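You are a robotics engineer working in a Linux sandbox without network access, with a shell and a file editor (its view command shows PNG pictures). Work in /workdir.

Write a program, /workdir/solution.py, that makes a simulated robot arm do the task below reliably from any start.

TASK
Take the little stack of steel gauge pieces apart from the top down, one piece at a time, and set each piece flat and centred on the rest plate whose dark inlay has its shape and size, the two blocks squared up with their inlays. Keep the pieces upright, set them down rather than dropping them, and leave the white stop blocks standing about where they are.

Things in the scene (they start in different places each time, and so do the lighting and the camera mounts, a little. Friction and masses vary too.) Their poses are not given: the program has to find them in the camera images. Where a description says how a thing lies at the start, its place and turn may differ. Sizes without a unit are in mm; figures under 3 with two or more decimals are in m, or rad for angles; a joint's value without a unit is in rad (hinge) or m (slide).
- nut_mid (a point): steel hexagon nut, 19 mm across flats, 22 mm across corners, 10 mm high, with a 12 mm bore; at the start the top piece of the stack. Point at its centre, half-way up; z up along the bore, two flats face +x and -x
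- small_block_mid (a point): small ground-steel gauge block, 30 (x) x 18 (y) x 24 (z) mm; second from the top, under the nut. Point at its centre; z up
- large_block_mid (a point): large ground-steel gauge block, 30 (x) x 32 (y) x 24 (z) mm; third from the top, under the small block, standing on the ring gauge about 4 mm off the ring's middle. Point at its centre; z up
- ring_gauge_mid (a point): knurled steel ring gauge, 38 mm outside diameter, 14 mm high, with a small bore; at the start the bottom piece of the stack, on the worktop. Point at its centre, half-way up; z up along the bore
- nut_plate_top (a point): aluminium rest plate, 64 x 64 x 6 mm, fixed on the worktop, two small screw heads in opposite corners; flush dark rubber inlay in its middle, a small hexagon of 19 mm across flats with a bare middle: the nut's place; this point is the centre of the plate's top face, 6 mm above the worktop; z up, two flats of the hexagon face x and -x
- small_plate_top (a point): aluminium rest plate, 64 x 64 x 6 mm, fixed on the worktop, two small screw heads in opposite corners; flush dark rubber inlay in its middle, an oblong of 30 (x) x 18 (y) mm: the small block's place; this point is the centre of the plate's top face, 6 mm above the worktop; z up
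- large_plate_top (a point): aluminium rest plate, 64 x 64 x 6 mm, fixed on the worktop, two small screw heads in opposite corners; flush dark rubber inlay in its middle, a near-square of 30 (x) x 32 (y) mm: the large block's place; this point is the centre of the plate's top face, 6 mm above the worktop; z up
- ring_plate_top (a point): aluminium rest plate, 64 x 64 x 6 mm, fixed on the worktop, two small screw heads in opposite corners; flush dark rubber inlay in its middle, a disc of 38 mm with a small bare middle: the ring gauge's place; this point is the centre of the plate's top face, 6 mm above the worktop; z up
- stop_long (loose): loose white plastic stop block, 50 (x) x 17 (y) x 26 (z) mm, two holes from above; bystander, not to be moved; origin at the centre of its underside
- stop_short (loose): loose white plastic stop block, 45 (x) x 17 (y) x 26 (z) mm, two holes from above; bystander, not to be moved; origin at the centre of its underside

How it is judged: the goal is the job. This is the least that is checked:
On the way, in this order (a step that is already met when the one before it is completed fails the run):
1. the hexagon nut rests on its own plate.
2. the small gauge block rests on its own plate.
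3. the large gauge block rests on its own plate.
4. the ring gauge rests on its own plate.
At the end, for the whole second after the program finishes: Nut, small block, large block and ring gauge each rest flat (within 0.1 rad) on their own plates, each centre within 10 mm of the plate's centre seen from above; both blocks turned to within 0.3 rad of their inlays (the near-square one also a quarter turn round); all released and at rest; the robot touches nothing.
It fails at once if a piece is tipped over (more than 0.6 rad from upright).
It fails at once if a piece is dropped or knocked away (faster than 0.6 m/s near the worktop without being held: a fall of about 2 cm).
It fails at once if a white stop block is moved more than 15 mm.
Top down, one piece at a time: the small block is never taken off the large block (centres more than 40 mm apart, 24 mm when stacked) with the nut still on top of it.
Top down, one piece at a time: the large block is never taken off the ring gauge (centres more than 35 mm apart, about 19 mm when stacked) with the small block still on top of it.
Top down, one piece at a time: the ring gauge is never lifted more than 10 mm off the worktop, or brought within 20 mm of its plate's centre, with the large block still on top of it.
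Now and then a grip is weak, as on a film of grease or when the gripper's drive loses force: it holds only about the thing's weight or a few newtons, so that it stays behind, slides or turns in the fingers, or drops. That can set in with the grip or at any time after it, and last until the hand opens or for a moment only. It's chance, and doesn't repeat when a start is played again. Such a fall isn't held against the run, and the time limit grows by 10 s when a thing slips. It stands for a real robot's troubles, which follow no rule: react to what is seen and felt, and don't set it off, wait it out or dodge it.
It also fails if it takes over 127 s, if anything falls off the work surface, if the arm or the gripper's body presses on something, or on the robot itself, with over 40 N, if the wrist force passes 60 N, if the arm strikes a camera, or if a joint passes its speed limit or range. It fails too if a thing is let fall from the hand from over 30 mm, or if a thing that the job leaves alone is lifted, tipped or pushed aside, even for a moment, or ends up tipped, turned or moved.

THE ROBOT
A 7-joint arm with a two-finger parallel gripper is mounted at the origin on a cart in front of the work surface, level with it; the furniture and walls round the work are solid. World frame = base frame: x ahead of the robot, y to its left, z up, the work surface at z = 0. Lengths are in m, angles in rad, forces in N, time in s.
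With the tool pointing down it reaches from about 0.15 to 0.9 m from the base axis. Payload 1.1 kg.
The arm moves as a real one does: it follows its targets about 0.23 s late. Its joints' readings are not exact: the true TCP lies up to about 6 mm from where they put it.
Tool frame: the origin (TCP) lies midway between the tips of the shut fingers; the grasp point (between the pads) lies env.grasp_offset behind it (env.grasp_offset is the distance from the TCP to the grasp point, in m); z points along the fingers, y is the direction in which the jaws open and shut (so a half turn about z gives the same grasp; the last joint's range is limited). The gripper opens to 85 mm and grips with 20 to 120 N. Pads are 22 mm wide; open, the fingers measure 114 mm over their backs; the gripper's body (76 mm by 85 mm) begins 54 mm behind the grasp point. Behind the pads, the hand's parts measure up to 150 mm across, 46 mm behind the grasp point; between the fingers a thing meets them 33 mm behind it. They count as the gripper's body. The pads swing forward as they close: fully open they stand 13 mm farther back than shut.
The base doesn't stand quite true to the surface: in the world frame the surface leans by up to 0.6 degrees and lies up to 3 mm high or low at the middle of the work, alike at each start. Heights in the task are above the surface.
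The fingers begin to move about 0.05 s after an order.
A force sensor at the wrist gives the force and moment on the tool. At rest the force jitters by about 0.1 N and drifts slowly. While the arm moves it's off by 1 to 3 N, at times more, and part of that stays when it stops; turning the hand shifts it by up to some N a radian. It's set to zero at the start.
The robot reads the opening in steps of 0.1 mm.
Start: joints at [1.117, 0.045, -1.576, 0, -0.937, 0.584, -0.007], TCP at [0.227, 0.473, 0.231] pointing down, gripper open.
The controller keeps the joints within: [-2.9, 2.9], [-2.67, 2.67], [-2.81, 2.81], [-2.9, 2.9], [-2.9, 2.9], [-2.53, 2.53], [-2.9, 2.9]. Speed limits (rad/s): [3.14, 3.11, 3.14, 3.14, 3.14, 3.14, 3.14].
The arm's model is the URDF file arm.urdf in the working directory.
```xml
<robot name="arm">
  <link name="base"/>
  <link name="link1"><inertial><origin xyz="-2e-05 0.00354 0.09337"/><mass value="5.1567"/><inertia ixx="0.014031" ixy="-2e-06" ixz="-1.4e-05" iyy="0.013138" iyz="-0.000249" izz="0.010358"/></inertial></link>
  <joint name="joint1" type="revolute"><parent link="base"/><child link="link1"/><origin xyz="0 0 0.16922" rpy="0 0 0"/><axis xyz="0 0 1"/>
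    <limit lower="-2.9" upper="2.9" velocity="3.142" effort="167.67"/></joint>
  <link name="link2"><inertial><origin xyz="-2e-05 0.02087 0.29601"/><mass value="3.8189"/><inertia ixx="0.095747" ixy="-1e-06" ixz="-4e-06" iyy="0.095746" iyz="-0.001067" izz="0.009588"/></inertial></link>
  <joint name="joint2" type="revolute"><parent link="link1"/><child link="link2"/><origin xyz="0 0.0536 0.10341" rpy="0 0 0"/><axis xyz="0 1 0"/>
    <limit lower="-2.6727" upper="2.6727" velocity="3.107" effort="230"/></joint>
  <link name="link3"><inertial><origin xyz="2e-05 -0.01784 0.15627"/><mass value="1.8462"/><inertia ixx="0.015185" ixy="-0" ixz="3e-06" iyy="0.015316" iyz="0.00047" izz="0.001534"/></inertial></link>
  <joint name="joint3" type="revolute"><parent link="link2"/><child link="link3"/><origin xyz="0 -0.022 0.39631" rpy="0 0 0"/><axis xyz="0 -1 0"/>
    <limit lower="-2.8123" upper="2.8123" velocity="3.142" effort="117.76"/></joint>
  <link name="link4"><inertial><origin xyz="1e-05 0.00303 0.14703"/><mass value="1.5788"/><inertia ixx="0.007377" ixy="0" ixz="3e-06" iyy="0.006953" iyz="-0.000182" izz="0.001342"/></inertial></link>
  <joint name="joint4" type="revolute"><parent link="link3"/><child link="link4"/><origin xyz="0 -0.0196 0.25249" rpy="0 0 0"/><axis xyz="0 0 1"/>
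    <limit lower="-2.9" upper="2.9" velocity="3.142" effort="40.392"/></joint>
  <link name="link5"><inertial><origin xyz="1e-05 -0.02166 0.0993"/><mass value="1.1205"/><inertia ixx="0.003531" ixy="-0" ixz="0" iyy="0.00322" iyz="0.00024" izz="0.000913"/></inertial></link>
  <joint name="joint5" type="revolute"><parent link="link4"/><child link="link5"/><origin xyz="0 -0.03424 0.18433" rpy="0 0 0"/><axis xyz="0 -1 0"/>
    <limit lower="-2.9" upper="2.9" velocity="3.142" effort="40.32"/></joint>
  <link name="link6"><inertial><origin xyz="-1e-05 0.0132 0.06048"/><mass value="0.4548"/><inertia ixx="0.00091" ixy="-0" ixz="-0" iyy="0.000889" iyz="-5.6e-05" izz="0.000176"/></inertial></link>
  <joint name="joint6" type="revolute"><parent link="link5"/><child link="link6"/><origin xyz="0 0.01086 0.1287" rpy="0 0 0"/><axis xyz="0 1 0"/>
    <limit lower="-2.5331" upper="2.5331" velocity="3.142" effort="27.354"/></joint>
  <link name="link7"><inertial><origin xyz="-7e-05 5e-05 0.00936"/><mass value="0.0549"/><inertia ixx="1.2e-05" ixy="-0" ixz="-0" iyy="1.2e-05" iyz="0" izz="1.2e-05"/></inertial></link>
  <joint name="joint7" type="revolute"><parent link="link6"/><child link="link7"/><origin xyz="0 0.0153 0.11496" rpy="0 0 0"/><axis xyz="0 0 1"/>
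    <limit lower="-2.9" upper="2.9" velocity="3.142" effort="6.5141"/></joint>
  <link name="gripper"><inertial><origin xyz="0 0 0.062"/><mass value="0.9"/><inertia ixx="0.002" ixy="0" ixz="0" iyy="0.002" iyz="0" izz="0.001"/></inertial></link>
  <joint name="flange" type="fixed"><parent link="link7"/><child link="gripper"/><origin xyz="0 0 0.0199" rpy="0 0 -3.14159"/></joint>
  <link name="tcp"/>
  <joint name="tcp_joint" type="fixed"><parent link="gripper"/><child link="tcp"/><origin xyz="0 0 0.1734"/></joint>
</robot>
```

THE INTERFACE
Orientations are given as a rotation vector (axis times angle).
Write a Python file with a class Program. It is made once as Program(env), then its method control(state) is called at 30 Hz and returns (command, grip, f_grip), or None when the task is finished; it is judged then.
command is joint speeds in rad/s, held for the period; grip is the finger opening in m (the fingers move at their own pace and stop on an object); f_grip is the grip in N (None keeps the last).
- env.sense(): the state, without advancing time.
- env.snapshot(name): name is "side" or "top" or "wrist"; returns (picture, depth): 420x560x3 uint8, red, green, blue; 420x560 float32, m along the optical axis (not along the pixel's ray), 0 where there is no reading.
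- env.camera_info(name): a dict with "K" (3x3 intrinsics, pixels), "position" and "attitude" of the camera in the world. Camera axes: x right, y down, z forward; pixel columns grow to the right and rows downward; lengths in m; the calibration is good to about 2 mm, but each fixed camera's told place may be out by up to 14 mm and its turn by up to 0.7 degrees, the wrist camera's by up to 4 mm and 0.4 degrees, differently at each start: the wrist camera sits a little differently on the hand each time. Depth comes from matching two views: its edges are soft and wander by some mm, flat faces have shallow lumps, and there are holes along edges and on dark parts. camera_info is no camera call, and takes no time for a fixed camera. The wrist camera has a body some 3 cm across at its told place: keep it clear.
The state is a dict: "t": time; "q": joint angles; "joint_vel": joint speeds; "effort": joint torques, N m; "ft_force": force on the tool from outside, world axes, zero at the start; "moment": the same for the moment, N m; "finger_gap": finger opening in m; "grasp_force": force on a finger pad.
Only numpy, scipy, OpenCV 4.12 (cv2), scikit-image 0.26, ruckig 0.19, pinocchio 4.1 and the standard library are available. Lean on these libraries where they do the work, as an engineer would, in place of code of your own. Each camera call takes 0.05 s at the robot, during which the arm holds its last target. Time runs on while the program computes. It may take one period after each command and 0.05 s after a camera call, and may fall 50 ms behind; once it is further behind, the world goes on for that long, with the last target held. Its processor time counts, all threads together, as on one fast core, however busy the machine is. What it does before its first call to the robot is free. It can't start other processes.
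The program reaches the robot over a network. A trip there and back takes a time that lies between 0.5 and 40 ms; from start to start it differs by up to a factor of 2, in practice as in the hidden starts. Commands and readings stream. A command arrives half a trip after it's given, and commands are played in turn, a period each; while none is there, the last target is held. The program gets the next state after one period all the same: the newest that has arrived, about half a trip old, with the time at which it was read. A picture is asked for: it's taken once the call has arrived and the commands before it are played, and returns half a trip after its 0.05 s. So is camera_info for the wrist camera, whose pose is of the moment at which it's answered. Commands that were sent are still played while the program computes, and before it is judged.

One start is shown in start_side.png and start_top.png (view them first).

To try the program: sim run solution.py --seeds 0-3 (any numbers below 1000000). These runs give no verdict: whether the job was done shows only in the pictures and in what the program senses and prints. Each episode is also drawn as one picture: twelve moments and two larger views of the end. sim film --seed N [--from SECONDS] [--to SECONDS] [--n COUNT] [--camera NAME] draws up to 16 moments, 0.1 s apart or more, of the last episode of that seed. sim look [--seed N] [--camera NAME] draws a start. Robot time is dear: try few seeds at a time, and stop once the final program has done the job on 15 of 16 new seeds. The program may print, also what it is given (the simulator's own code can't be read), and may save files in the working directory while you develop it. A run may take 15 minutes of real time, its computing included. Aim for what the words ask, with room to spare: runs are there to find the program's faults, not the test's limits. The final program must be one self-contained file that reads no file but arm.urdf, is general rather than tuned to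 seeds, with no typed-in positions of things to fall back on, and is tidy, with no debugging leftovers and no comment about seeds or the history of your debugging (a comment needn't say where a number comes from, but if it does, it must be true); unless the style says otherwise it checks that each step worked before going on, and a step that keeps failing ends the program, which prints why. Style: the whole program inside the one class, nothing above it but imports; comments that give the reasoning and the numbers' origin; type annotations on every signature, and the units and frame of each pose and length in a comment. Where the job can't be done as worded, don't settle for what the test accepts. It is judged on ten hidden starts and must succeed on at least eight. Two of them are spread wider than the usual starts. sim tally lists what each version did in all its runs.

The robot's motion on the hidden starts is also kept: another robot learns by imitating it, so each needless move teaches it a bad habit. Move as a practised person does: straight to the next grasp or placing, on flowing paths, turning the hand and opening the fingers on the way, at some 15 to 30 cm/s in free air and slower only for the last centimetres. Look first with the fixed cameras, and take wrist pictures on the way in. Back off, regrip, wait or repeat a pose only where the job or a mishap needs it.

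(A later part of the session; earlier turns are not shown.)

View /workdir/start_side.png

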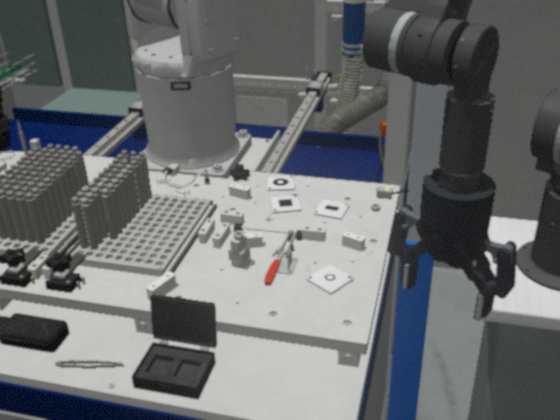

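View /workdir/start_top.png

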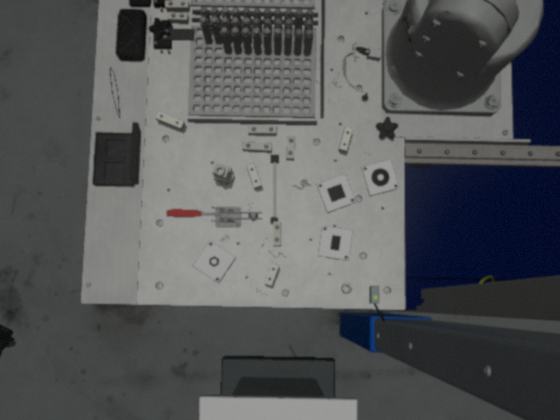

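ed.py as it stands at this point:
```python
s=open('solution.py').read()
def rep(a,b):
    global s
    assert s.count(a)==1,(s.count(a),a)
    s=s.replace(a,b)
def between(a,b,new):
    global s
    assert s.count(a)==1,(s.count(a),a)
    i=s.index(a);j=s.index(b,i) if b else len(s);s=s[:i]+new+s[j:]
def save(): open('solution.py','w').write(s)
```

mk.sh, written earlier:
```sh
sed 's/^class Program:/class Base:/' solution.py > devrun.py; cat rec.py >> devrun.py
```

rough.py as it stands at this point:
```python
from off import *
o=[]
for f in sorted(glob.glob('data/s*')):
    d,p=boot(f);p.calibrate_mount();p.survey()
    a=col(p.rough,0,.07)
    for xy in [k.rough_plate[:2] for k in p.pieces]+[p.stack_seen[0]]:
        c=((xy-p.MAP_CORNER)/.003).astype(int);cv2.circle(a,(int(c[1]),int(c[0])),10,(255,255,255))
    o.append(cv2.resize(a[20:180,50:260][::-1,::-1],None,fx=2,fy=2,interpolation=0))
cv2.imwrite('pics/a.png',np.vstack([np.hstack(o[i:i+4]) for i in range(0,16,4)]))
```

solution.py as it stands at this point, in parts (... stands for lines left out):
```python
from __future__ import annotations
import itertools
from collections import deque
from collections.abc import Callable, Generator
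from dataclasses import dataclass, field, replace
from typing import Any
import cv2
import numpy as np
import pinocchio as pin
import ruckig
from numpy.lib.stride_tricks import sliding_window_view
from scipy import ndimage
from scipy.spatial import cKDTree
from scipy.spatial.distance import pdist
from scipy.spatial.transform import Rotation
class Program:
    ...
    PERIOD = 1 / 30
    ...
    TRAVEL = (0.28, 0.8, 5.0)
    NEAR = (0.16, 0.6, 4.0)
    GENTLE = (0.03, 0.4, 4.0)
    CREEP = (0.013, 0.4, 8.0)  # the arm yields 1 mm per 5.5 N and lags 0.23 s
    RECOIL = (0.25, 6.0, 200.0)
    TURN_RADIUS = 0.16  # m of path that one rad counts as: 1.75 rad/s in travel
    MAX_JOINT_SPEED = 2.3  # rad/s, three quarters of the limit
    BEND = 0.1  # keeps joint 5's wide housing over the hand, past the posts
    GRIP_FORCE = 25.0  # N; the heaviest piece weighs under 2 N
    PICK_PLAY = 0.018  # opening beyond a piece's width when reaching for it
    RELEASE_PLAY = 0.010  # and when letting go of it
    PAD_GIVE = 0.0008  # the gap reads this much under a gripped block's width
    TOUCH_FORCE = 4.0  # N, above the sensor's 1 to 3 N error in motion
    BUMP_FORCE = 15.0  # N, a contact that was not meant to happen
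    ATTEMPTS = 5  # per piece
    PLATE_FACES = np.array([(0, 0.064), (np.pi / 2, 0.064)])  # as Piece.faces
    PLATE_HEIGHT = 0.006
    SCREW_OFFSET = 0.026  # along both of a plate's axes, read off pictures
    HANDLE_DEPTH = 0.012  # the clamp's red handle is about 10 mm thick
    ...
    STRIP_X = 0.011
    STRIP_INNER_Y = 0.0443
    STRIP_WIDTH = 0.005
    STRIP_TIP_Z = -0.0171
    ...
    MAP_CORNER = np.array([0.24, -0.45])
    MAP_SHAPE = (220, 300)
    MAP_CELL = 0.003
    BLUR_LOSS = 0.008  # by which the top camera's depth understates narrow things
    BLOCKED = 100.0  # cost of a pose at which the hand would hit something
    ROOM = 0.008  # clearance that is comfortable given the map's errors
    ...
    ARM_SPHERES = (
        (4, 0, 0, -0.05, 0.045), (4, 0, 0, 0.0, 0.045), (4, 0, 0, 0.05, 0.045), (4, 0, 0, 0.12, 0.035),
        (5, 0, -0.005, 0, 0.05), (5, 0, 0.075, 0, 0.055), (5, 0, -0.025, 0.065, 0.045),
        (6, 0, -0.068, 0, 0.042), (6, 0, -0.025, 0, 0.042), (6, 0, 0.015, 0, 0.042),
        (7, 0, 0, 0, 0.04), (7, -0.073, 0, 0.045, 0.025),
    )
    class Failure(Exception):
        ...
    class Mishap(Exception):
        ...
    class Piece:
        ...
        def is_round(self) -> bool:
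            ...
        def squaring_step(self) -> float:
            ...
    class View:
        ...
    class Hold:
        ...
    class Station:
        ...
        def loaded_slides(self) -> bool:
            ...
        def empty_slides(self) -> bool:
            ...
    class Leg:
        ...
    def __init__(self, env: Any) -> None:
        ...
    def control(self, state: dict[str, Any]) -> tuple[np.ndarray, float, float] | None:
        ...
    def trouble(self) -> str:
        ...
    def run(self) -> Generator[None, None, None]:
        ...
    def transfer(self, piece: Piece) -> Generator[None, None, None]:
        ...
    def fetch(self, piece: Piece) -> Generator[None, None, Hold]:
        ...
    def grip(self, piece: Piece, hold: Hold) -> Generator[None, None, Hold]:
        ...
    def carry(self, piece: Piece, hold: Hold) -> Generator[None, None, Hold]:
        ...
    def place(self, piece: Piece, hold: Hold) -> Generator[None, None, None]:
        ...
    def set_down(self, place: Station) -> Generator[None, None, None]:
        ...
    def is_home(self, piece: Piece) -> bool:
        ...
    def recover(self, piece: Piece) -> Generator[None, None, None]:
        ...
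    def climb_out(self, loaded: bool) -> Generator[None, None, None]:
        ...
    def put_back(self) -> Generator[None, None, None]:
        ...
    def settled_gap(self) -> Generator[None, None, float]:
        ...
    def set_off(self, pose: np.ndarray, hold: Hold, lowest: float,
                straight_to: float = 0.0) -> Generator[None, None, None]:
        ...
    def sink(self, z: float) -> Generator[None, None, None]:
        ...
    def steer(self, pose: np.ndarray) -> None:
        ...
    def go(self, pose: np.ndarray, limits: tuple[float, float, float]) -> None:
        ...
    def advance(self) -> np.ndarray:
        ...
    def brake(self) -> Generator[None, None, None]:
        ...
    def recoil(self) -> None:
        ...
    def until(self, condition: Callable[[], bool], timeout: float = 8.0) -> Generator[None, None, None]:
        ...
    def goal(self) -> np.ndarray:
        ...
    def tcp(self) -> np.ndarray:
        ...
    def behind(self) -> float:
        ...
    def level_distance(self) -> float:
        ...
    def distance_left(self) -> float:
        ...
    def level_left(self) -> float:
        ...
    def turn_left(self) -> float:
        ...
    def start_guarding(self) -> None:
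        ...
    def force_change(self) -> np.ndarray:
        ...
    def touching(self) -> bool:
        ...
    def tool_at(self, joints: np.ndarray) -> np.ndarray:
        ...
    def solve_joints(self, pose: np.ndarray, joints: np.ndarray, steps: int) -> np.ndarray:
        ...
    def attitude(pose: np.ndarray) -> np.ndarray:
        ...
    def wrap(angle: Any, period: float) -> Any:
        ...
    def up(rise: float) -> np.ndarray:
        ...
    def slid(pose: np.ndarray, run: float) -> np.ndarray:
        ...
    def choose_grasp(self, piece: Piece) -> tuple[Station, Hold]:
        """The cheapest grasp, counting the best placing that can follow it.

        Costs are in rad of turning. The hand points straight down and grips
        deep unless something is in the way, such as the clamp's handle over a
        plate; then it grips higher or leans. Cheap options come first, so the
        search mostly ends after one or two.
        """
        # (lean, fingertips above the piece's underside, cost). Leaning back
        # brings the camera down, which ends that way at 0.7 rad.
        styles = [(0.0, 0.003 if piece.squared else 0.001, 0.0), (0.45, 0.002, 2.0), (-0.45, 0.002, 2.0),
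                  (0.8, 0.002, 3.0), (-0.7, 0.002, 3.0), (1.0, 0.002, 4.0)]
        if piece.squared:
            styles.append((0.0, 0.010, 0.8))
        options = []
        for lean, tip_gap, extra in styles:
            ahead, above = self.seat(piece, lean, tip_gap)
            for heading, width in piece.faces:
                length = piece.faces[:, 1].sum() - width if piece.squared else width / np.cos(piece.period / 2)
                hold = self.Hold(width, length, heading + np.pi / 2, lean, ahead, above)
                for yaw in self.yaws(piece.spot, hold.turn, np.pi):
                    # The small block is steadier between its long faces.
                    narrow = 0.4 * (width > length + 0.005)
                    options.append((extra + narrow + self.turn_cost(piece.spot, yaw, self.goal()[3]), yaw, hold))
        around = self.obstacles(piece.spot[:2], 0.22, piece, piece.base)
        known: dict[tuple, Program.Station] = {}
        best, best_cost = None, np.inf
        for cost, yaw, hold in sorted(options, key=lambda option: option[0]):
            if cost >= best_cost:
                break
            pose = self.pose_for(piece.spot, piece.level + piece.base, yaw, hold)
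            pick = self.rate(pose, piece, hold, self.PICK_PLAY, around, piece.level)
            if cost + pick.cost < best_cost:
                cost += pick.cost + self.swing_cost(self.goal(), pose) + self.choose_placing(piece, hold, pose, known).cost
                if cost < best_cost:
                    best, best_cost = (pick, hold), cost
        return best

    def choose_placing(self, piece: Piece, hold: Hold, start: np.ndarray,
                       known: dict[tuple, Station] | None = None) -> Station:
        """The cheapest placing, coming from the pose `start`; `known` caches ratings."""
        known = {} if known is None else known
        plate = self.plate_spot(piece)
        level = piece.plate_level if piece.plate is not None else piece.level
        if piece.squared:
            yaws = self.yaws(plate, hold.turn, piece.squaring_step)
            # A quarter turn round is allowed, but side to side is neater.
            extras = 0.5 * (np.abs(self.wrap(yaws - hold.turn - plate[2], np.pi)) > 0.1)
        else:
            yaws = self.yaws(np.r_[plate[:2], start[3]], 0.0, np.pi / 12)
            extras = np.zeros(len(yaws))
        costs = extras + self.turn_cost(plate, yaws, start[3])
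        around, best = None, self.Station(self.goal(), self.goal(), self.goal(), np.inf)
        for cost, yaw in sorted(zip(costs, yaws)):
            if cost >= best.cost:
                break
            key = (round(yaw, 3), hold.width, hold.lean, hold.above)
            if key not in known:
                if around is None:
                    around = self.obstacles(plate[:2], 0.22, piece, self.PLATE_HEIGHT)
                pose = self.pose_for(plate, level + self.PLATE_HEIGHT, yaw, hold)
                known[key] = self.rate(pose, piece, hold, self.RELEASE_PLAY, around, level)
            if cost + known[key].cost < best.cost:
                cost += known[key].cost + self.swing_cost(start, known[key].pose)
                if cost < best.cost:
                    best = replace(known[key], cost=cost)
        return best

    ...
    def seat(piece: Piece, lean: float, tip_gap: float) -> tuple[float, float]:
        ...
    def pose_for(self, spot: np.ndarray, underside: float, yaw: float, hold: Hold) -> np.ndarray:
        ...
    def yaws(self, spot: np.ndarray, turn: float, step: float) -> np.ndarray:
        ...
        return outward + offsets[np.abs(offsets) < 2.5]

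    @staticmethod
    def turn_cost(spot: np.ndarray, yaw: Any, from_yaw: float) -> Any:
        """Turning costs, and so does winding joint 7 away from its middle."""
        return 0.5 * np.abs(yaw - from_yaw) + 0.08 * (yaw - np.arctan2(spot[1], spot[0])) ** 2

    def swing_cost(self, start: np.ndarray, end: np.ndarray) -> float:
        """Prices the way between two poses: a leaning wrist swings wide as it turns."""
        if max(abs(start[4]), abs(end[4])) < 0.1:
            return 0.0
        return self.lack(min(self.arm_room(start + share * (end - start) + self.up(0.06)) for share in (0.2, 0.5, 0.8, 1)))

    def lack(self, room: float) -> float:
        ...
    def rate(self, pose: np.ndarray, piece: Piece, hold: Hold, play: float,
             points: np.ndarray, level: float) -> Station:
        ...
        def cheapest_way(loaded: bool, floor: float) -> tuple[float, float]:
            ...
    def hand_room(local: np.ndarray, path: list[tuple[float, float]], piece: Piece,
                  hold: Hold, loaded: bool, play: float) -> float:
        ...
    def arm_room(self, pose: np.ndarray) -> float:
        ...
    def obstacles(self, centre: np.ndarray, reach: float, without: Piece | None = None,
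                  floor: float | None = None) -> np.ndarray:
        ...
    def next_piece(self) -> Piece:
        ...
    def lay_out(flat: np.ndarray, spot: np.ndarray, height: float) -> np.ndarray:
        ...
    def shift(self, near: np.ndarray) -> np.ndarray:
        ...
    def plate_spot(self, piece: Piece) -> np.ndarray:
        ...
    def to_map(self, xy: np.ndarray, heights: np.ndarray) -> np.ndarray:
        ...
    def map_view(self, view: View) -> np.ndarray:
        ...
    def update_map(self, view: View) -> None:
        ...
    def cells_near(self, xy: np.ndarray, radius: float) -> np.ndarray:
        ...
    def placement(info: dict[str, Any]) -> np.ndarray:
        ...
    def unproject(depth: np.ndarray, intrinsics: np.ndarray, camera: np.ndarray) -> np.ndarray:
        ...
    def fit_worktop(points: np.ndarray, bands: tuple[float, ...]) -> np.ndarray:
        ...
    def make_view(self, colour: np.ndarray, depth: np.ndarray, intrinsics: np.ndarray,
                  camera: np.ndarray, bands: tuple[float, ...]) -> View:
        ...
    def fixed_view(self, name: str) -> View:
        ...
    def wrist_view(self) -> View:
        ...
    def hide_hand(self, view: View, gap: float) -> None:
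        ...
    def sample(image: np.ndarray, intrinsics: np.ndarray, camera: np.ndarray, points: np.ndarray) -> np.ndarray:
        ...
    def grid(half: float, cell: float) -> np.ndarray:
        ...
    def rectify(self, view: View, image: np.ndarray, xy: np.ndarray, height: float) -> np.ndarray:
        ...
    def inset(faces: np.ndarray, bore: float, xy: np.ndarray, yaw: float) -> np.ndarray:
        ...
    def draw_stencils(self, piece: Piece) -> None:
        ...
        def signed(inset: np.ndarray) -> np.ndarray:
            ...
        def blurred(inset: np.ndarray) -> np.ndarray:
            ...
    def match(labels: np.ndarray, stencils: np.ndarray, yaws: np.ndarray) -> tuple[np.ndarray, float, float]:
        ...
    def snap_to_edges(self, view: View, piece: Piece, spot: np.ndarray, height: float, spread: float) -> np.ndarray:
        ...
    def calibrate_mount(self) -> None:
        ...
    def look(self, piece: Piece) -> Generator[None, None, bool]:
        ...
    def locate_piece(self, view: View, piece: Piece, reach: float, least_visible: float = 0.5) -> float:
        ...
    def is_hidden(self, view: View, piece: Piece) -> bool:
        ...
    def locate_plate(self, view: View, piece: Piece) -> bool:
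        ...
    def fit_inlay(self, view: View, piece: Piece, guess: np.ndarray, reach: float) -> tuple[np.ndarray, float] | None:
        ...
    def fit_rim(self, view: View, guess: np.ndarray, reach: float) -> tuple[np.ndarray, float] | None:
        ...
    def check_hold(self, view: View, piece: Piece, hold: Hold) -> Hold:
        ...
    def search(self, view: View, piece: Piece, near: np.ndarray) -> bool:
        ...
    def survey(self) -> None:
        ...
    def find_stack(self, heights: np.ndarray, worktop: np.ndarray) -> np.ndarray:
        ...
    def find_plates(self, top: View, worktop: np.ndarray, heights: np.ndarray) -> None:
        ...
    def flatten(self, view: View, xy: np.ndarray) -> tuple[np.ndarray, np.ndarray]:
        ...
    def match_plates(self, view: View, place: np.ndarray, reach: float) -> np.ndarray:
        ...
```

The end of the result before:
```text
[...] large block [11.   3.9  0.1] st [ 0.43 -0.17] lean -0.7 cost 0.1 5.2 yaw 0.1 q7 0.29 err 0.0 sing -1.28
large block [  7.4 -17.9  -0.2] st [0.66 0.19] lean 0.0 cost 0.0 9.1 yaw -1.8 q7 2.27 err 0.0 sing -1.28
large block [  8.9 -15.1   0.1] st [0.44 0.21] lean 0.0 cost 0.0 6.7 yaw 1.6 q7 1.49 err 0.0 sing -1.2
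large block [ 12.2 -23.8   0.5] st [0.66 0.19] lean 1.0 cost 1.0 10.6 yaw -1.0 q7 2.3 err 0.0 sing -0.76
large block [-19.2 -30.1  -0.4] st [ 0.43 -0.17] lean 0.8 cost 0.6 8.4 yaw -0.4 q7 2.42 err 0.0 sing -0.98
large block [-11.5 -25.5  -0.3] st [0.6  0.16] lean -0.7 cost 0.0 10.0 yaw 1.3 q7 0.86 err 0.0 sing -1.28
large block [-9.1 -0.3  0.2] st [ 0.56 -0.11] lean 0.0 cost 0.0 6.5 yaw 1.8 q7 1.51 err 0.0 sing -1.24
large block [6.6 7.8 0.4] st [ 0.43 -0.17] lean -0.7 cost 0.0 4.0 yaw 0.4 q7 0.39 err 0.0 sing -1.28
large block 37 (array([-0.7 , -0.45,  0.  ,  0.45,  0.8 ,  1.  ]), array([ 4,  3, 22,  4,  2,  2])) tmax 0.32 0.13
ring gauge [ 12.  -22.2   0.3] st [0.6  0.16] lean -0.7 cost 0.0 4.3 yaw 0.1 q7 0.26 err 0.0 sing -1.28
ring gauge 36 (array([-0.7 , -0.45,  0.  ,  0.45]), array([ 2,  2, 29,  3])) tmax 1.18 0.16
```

```bash
cd /workdir; python - <<'E'
from ed import *
between("        # (lean, fingertips above","        around = self.obstacles(piece.spot",'''        # (lean, fingertips above the piece's underside, share of its length by
        # which the pads sit off its middle, cost). Leaning back brings the
        # camera down, which ends that way at 0.7 rad.
        styles = [(0.0, 0.003 if piece.squared else 0.001, 0.0, 0.0),
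                  (0.45, 0.002, 0.0, 2.0), (-0.45, 0.002, 0.0, 2.0), (0.8, 0.002, 0.0, 3.0), (-0.7, 0.002, 0.0, 3.0),
                  (0.8, 0.002, -0.22, 3.6), (-0.7, 0.002, 0.22, 3.6), (1.0, 0.002, -0.22, 4.2)]
        if piece.squared:
            styles.append((0.0, 0.010, 0.0, 0.8))
        options = []
        for lean, tip_gap, off_middle, extra in styles:
            ahead, above = self.seat(piece, lean, tip_gap)
            for heading, width in piece.faces:
                length = piece.faces[:, 1].sum() - width if piece.squared else width / np.cos(piece.period / 2)
                hold = self.Hold(width, length, heading + np.pi / 2, lean, ahead + off_middle * length, above)
                # The small block is steadier between its long faces.
                narrow = 0.4 * (width > length + 0.005)
                for yaw in self.yaws(piece.spot, hold.turn, np.pi):
                    options.append((extra + narrow + self.turn_cost(piece.spot, yaw, start[3]), yaw, hold))
''')
rep('''        search mostly ends after one or two.
        """
''','''        search mostly ends after one or two.
        """
        start = self.goal()
''')
between("            pick = self.rate(pose, piece, hold, self.PICK_PLAY","        return best",'''            cost += self.choose_placing(piece, hold, pose, best_cost - cost, known).cost
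            if cost < best_cost:
                pick = self.rate(pose, piece, hold, self.PICK_PLAY, around, piece.level)
                cost += pick.cost
            if cost < best_cost:
                cost += self.swing_cost(start, pose)
            if cost < best_cost:
                best, best_cost = (pick, hold), cost
''')
rep("start: np.ndarray,\n                       known","start: np.ndarray, limit: float = np.inf,\n                       known")
rep('''"""The cheapest placing, coming from the pose `start`; `known` caches ratings."""''','''"""The cheapest placing, coming from the pose `start`.

        Its cost is infinite if none is under `limit`. `known` caches ratings.
        """''')
between("        around, best = None, self.Station","        return best",'''        around, best = None, self.Station(start, start, start, np.inf)
        for cost, yaw in sorted(zip(costs, yaws)):
            if cost >= limit:
                break
            key = (round(yaw, 3), hold.width, hold.lean, hold.ahead, hold.above)
            if key not in known:
                if around is None:
                    around = self.obstacles(plate[:2], 0.22, piece, self.PLATE_HEIGHT)
                pose = self.pose_for(plate, level + self.PLATE_HEIGHT, yaw, hold)
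                known[key] = self.rate(pose, piece, hold, self.RELEASE_PLAY, around, level)
            cost += known[key].cost
            if cost < limit:
                cost += self.swing_cost(start, known[key].pose)
            if cost < limit:
                best, limit = replace(known[key], cost=cost), cost
''')
save()
E
sed -i 's/>3.5 or/>6 or/' mc.py; OMP_NUM_THREADS=1 OPENBLAS_NUM_THREADS=1 python mc.py
```

```text
[0.5214 0.1737 0.056 ] [0.5358 0.2394 0.056 ]
nut [  5.7 -19.1   0.1] st [ 0.43 -0.17] lean 1.0 cost 0.0 6.6 yaw -1.2 q7 2.42 err 0.0 sing -0.99
nut 38 (array([-0.7 , -0.45,  0.  ,  0.45,  0.8 ,  1.  ]), array([ 6,  5, 19,  2,  3,  3])) tmax 0.39 0.09
small block [  7.2 -19.2  -0.4] st [0.44 0.21] lean 0.0 cost 0.0 112.2 yaw 1.2 q7 1.06 err 0.0 sing -1.25
small block [-11.  -12.9   0. ] st [ 0.43 -0.17] lean 0.45 cost 0.0 10.7 yaw 0.0 q7 2.4 err 0.0 sing -0.77
small block [  5.7 -33.9  -0.1] st [ 0.43 -0.17] lean 0.0 cost 0.2 8.3 yaw 1.4 q7 1.22 err 0.0 sing -1.24
small block [  1.  -38.4  -0.4] st [ 0.56 -0.11] lean 0.0 cost 0.0 118.7 yaw 1.2 q7 2.4 err 0.0 sing -1.24
small block [ -1.9 -23.4  -0.5] st [ 0.43 -0.17] lean 0.0 cost 0.2 6.2 yaw 1.1 q7 0.96 err 0.0 sing -1.24
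small block [-8.7 -9.7  0.4] st [ 0.43 -0.17] lean 1.0 cost 0.0 6.8 yaw -1.2 q7 2.49 err 0.0 sing -0.89
small block 37 (array([-0.7 , -0.45,  0.  ,  0.45,  1.  ]), array([ 3,  4, 26,  2,  2])) tmax 0.19 0.06
large block [ 15.7 -27.3   0.6] st [0.66 0.19] lean 1.0 cost 0.0 10.2 yaw -1.0 q7 2.3 err 0.0 sing -0.76
large block [  8.5 -27.5  -0.5] st [0.66 0.19] lean 0.45 cost 0.0 111.4 yaw 1.1 q7 1.27 err 0.0 sing -0.93
large block [  7.4 -17.9  -0.2] st [0.66 0.19] lean 0.0 cost 0.0 9.1 yaw -1.8 q7 2.27 err 0.0 sing -1.28
large block [ 12.2 -23.8   0.5] st [0.66 0.19] lean 0.8 cost 0.0 8.4 yaw -1.0 q7 2.21 err 0.0 sing -0.82
large block [-19.2 -30.1  -0.4] st [ 0.43 -0.17] lean -0.7 cost 4.7 3.2 yaw 2.8 q7 1.25 err 0.0 sing -0.96
large block 37 (array([-0.7 , -0.45,  0.  ,  0.45,  0.8 ,  1.  ]), array([ 7,  3, 20,  4,  2,  1])) tmax 0.22 0.09
ring gauge 36 (array([-0.7 , -0.45,  0.  ,  0.45]), array([ 2,  2, 29,  3])) tmax 0.55 0.07
```

```bash
cd /workdir; sh mk.sh; sim run devrun.py --seeds 5-10 > out.txt; grep -E '^seed|peaks|attempt|Giving|All four|moved|ERR|DOWN|Trace|Error|slow|pads|file' out.txt | sed -E 's/ \[[^]]*\] d \[[^]]*\]//' | cut -c1-150
```

```bash
cd /workdir; rm pics/look_*; for i in $(seq 100 147); do f=$(sim look --seed $i --camera top | sed 's/picture: //'); mv $f pics/L$i.png; done; python - <<'E'
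import cv2,numpy as np
ims=[]
for i in range(100,148):
    a=cv2.imread(f'pics/L{i}.png')[110:330,130:430].copy();a=cv2.convertScaleAbs(a,alpha=1.3);cv2.putText(a,str(i),(120,20),0,.6,(0,255,255),2);ims.append(a)
cv2.imwrite('pics/a.png',np.vstack([np.hstack(ims[i:i+6]) for i in range(0,48,6)]))
E
```

View /workdir/pics/a.png

```text
seed 5: ran (30.13 s, 0.38 s of it while the program computed)
  peaks (forces smoothed over 0.04 s; joint_speed as a share of its limit): {'wrist_N': 15.36, 'joint_speed': 0.49}
    file 33502
    6.48 DOWN [ 1.  -0.2  0. ] yaw 0.096 cost 0.01 False False
    7.02 piece nut True [1.  0.9] lev -0.0025 ERR [ 1.5  -0.5  -2.03]
    12.32 DOWN [ 0.9  0.1 -0.3] yaw -0.3227 cost 0.07 False False
    12.86 piece small block True [1.   0.91] lev -0.0021 ERR [ 0.5   0.   -0.01]
    large block, attempt 1: it slipped out of the fingers
    21.44 DOWN [ 0.8 -0.1 -0.2] yaw -1.1781 cost 0.11 False False
    21.98 piece large block True [0.92 0.98] lev -0.003 ERR [0.5 1.  0. ]
    27.81 DOWN [ 0.8 -0.3 -0.3] yaw -0.5236 cost 0.0 False False
    28.34 piece ring gauge True [1.   0.91] lev -0.0038 ERR [ 1.   -0.5  -4.97]
    All four pieces rest on their plates.
    slow [(0.0, 0.32), (17.2, 0.11)]
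seed 6: ran (29.08 s, 0.28 s of it while the program computed)
  peaks (forces smoothed over 0.04 s; joint_speed as a share of its limit): {'wrist_N': 16.18, 'joint_speed': 0.34}
    file 33928
    6.92 DOWN [ 0.9 -0.2 -0.1] yaw 0.5672 cost 0.06 False False
    7.46 piece nut True [1.  0.9] lev -0.0048 ERR [ 1.5   0.   -2.89]
    14.25 DOWN [ 0.8 -0.4  0.2] yaw 0.3927 cost 0.04 False False
    14.78 piece small block True [0.92 0.97] lev -0.0036 ERR [ 0.   -1.5  -0.04]
    21.14 DOWN [0.8 0.1 0. ] yaw 0.3227 cost 0.05 False False
    21.68 piece large block True [0.99 0.95] lev -0.004 ERR [1.   0.5  3.14]
    26.77 DOWN [ 0.9  0.2 -0.1] yaw 0.3318 cost 0.0 False False
    27.30 piece ring gauge True [1.   0.92] lev -0.0031 ERR [ 1.    1.   -6.34]
    All four pieces rest on their plates.
    slow [(0.0, 0.34)]
seed 7: ran (28.12 s, 0.32 s of it while the program computed)
  peaks (forces smoothed over 0.04 s; joint_speed as a share of its limit): {'wrist_N': 14.46, 'joint_speed': 0.26}
    file 35347
    6.97 DOWN [ 1.  -0.1 -0.3] yaw 0.5061 cost 0.09 False False
    7.50 piece nut True [1.  0.9] lev -0.0041 ERR [ 1.    0.   -0.43]
    13.45 DOWN [ 0.9 -0.5 -0.2] yaw -0.2618 cost 0.0 False False
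    13.98 piece small block True [1.   0.96] lev -0.0046 ERR [ 1.  -0.5  0. ]
    19.44 DOWN [0.7 0.4 1.9] yaw 0.0609 cost 0.51 False False
    19.94 piece large block True [1.   0.95] lev -0.0016 ERR [0.   0.5  1.57]
    25.79 DOWN [ 0.8 -0.3  0.1] yaw 0.0959 cost 0.01 False False
    26.32 piece ring gauge True [1.   0.91] lev -0.0042 ERR [ 1.    0.   -4.22]
    All four pieces rest on their plates.
    slow [(0.0, 0.38)]
seed 8: ran (33.03 s, 0.27 s of it while the program computed)
  peaks (forces smoothed over 0.04 s; joint_speed as a share of its limit): {'wrist_N': 14.47, 'joint_speed': 0.32}
    file 33371
    6.10 DOWN [0.9 0.3 0. ] yaw 0.576 cost 0.0 False False
    6.63 piece nut True [1.   0.91] lev -0.0033 ERR [ 1.5   0.   -1.95]
    12.92 DOWN [ 0.7 -0.6 -0.2] yaw 1.274 cost 0.24 False False
    13.45 piece small block True [0.92 0.92] lev -0.0034 ERR [ 0.5 -1.5  0. ]
    large block, attempt 1: it slipped out of the fingers
    23.71 DOWN [ 0.6 -0.3 -0. ] yaw 1.4399 cost 0.25 False False
    24.24 piece large block True [0.93 0.95] lev -0.0046 ERR [ 0.5  -1.    0.04]
    30.72 DOWN [ 0.9 -0.2 -0.8] yaw 0.7595 cost 0.07 False False
    31.25 piece ring gauge True [1.   0.89] lev -0.0035 ERR [ 0.5  -1.   -2.51]
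    All four pieces rest on their plates.
    slow [(0.0, 0.37), (11.4, 0.08), (18.2, 0.12), (24.2, 0.1)]
seed 9: ran (29.37 s, 0.14 s of it while the program computed)
  peaks (forces smoothed over 0.04 s; joint_speed as a share of its limit): {'wrist_N': 14.97, 'joint_speed': 0.25}
    file 33769
    7.29 DOWN [ 0.9 -0.1 -0.1] yaw 0.4712 cost 0.03 False False
    7.83 piece nut True [1.  0.9] lev -0.0023 ERR [ 1.   -0.5   0.46]
    13.97 DOWN [ 0.8 -0.3  0.1] yaw -0.5236 cost 0.01 False False
    14.51 piece small block True [1.   0.97] lev -0.0047 ERR [ 0.   -0.5   0.04]
    20.87 DOWN [ 0.9 -0.4 -0.2] yaw -1.2481 cost 0.1 False False
    21.40 piece large block True [0.94 0.94] lev -0.0035 ERR [0.5 0.  0. ]
    27.05 DOWN [0.9 0.1 0.6] yaw -1.204 cost 0.21 False False
    27.55 piece ring gauge True [0.96 0.94] lev -0.0013 ERR [ 1.   -0.5  -4.08]
    All four pieces rest on their plates.
    slow [(0.0, 0.31), (2.6, 0.08)]
seed 10: ran (30.89 s, 0.46 s of it while the program computed)
  peaks (forces smoothed over 0.04 s; joint_speed as a share of its limit): {'wrist_N': 16.59, 'joint_speed': 0.45}
    file 34826
    nut, attempt 1: it slipped out of the fingers
    10.58 DOWN [ 0.7 -0.6 -0. ] yaw 0.2007 cost 0.03 False False
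    11.12 piece nut True [1.   0.88] lev -0.0052 ERR [ 0.5  -0.5   0.25]
    16.73 DOWN [ 0.7  0.2 -0. ] yaw -0.2268 cost 0.05 False False
    17.26 piece small block True [1.   0.92] lev -0.0038 ERR [0.5 0.5 0. ]
    22.99 DOWN [0.9 0.1 0.3] yaw 0.5236 cost 0.0 False False
    23.49 piece large block True [0.99 0.95] lev -0.0024 ERR [0.5  0.5  3.18]
    28.57 DOWN [ 0.9 -0.2  0.9] yaw 0.6286 cost 0.06 False False
    29.07 piece ring gauge True [0.99 0.92] lev -0.004 ERR [ 1.5   0.   -4.08]
    All four pieces rest on their plates.
    slow [(0.0, 0.27), (6.4, 0.14), (23.5, 0.09), (25.1, 0.08)]
seed 5 drawn, picture: /workdir/pics/film_38_5.png
seed 6 drawn, picture: /workdir/pics/film_38_6.png
seed 7 drawn, picture: /workdir/pics/film_38_7.png
seed 8 drawn, picture: /workdir/pics/film_38_8.png
seed 9 drawn, picture: /workdir/pics/film_38_9.png
seed 10 drawn, picture: /workdir/pics/film_38_10.png
```

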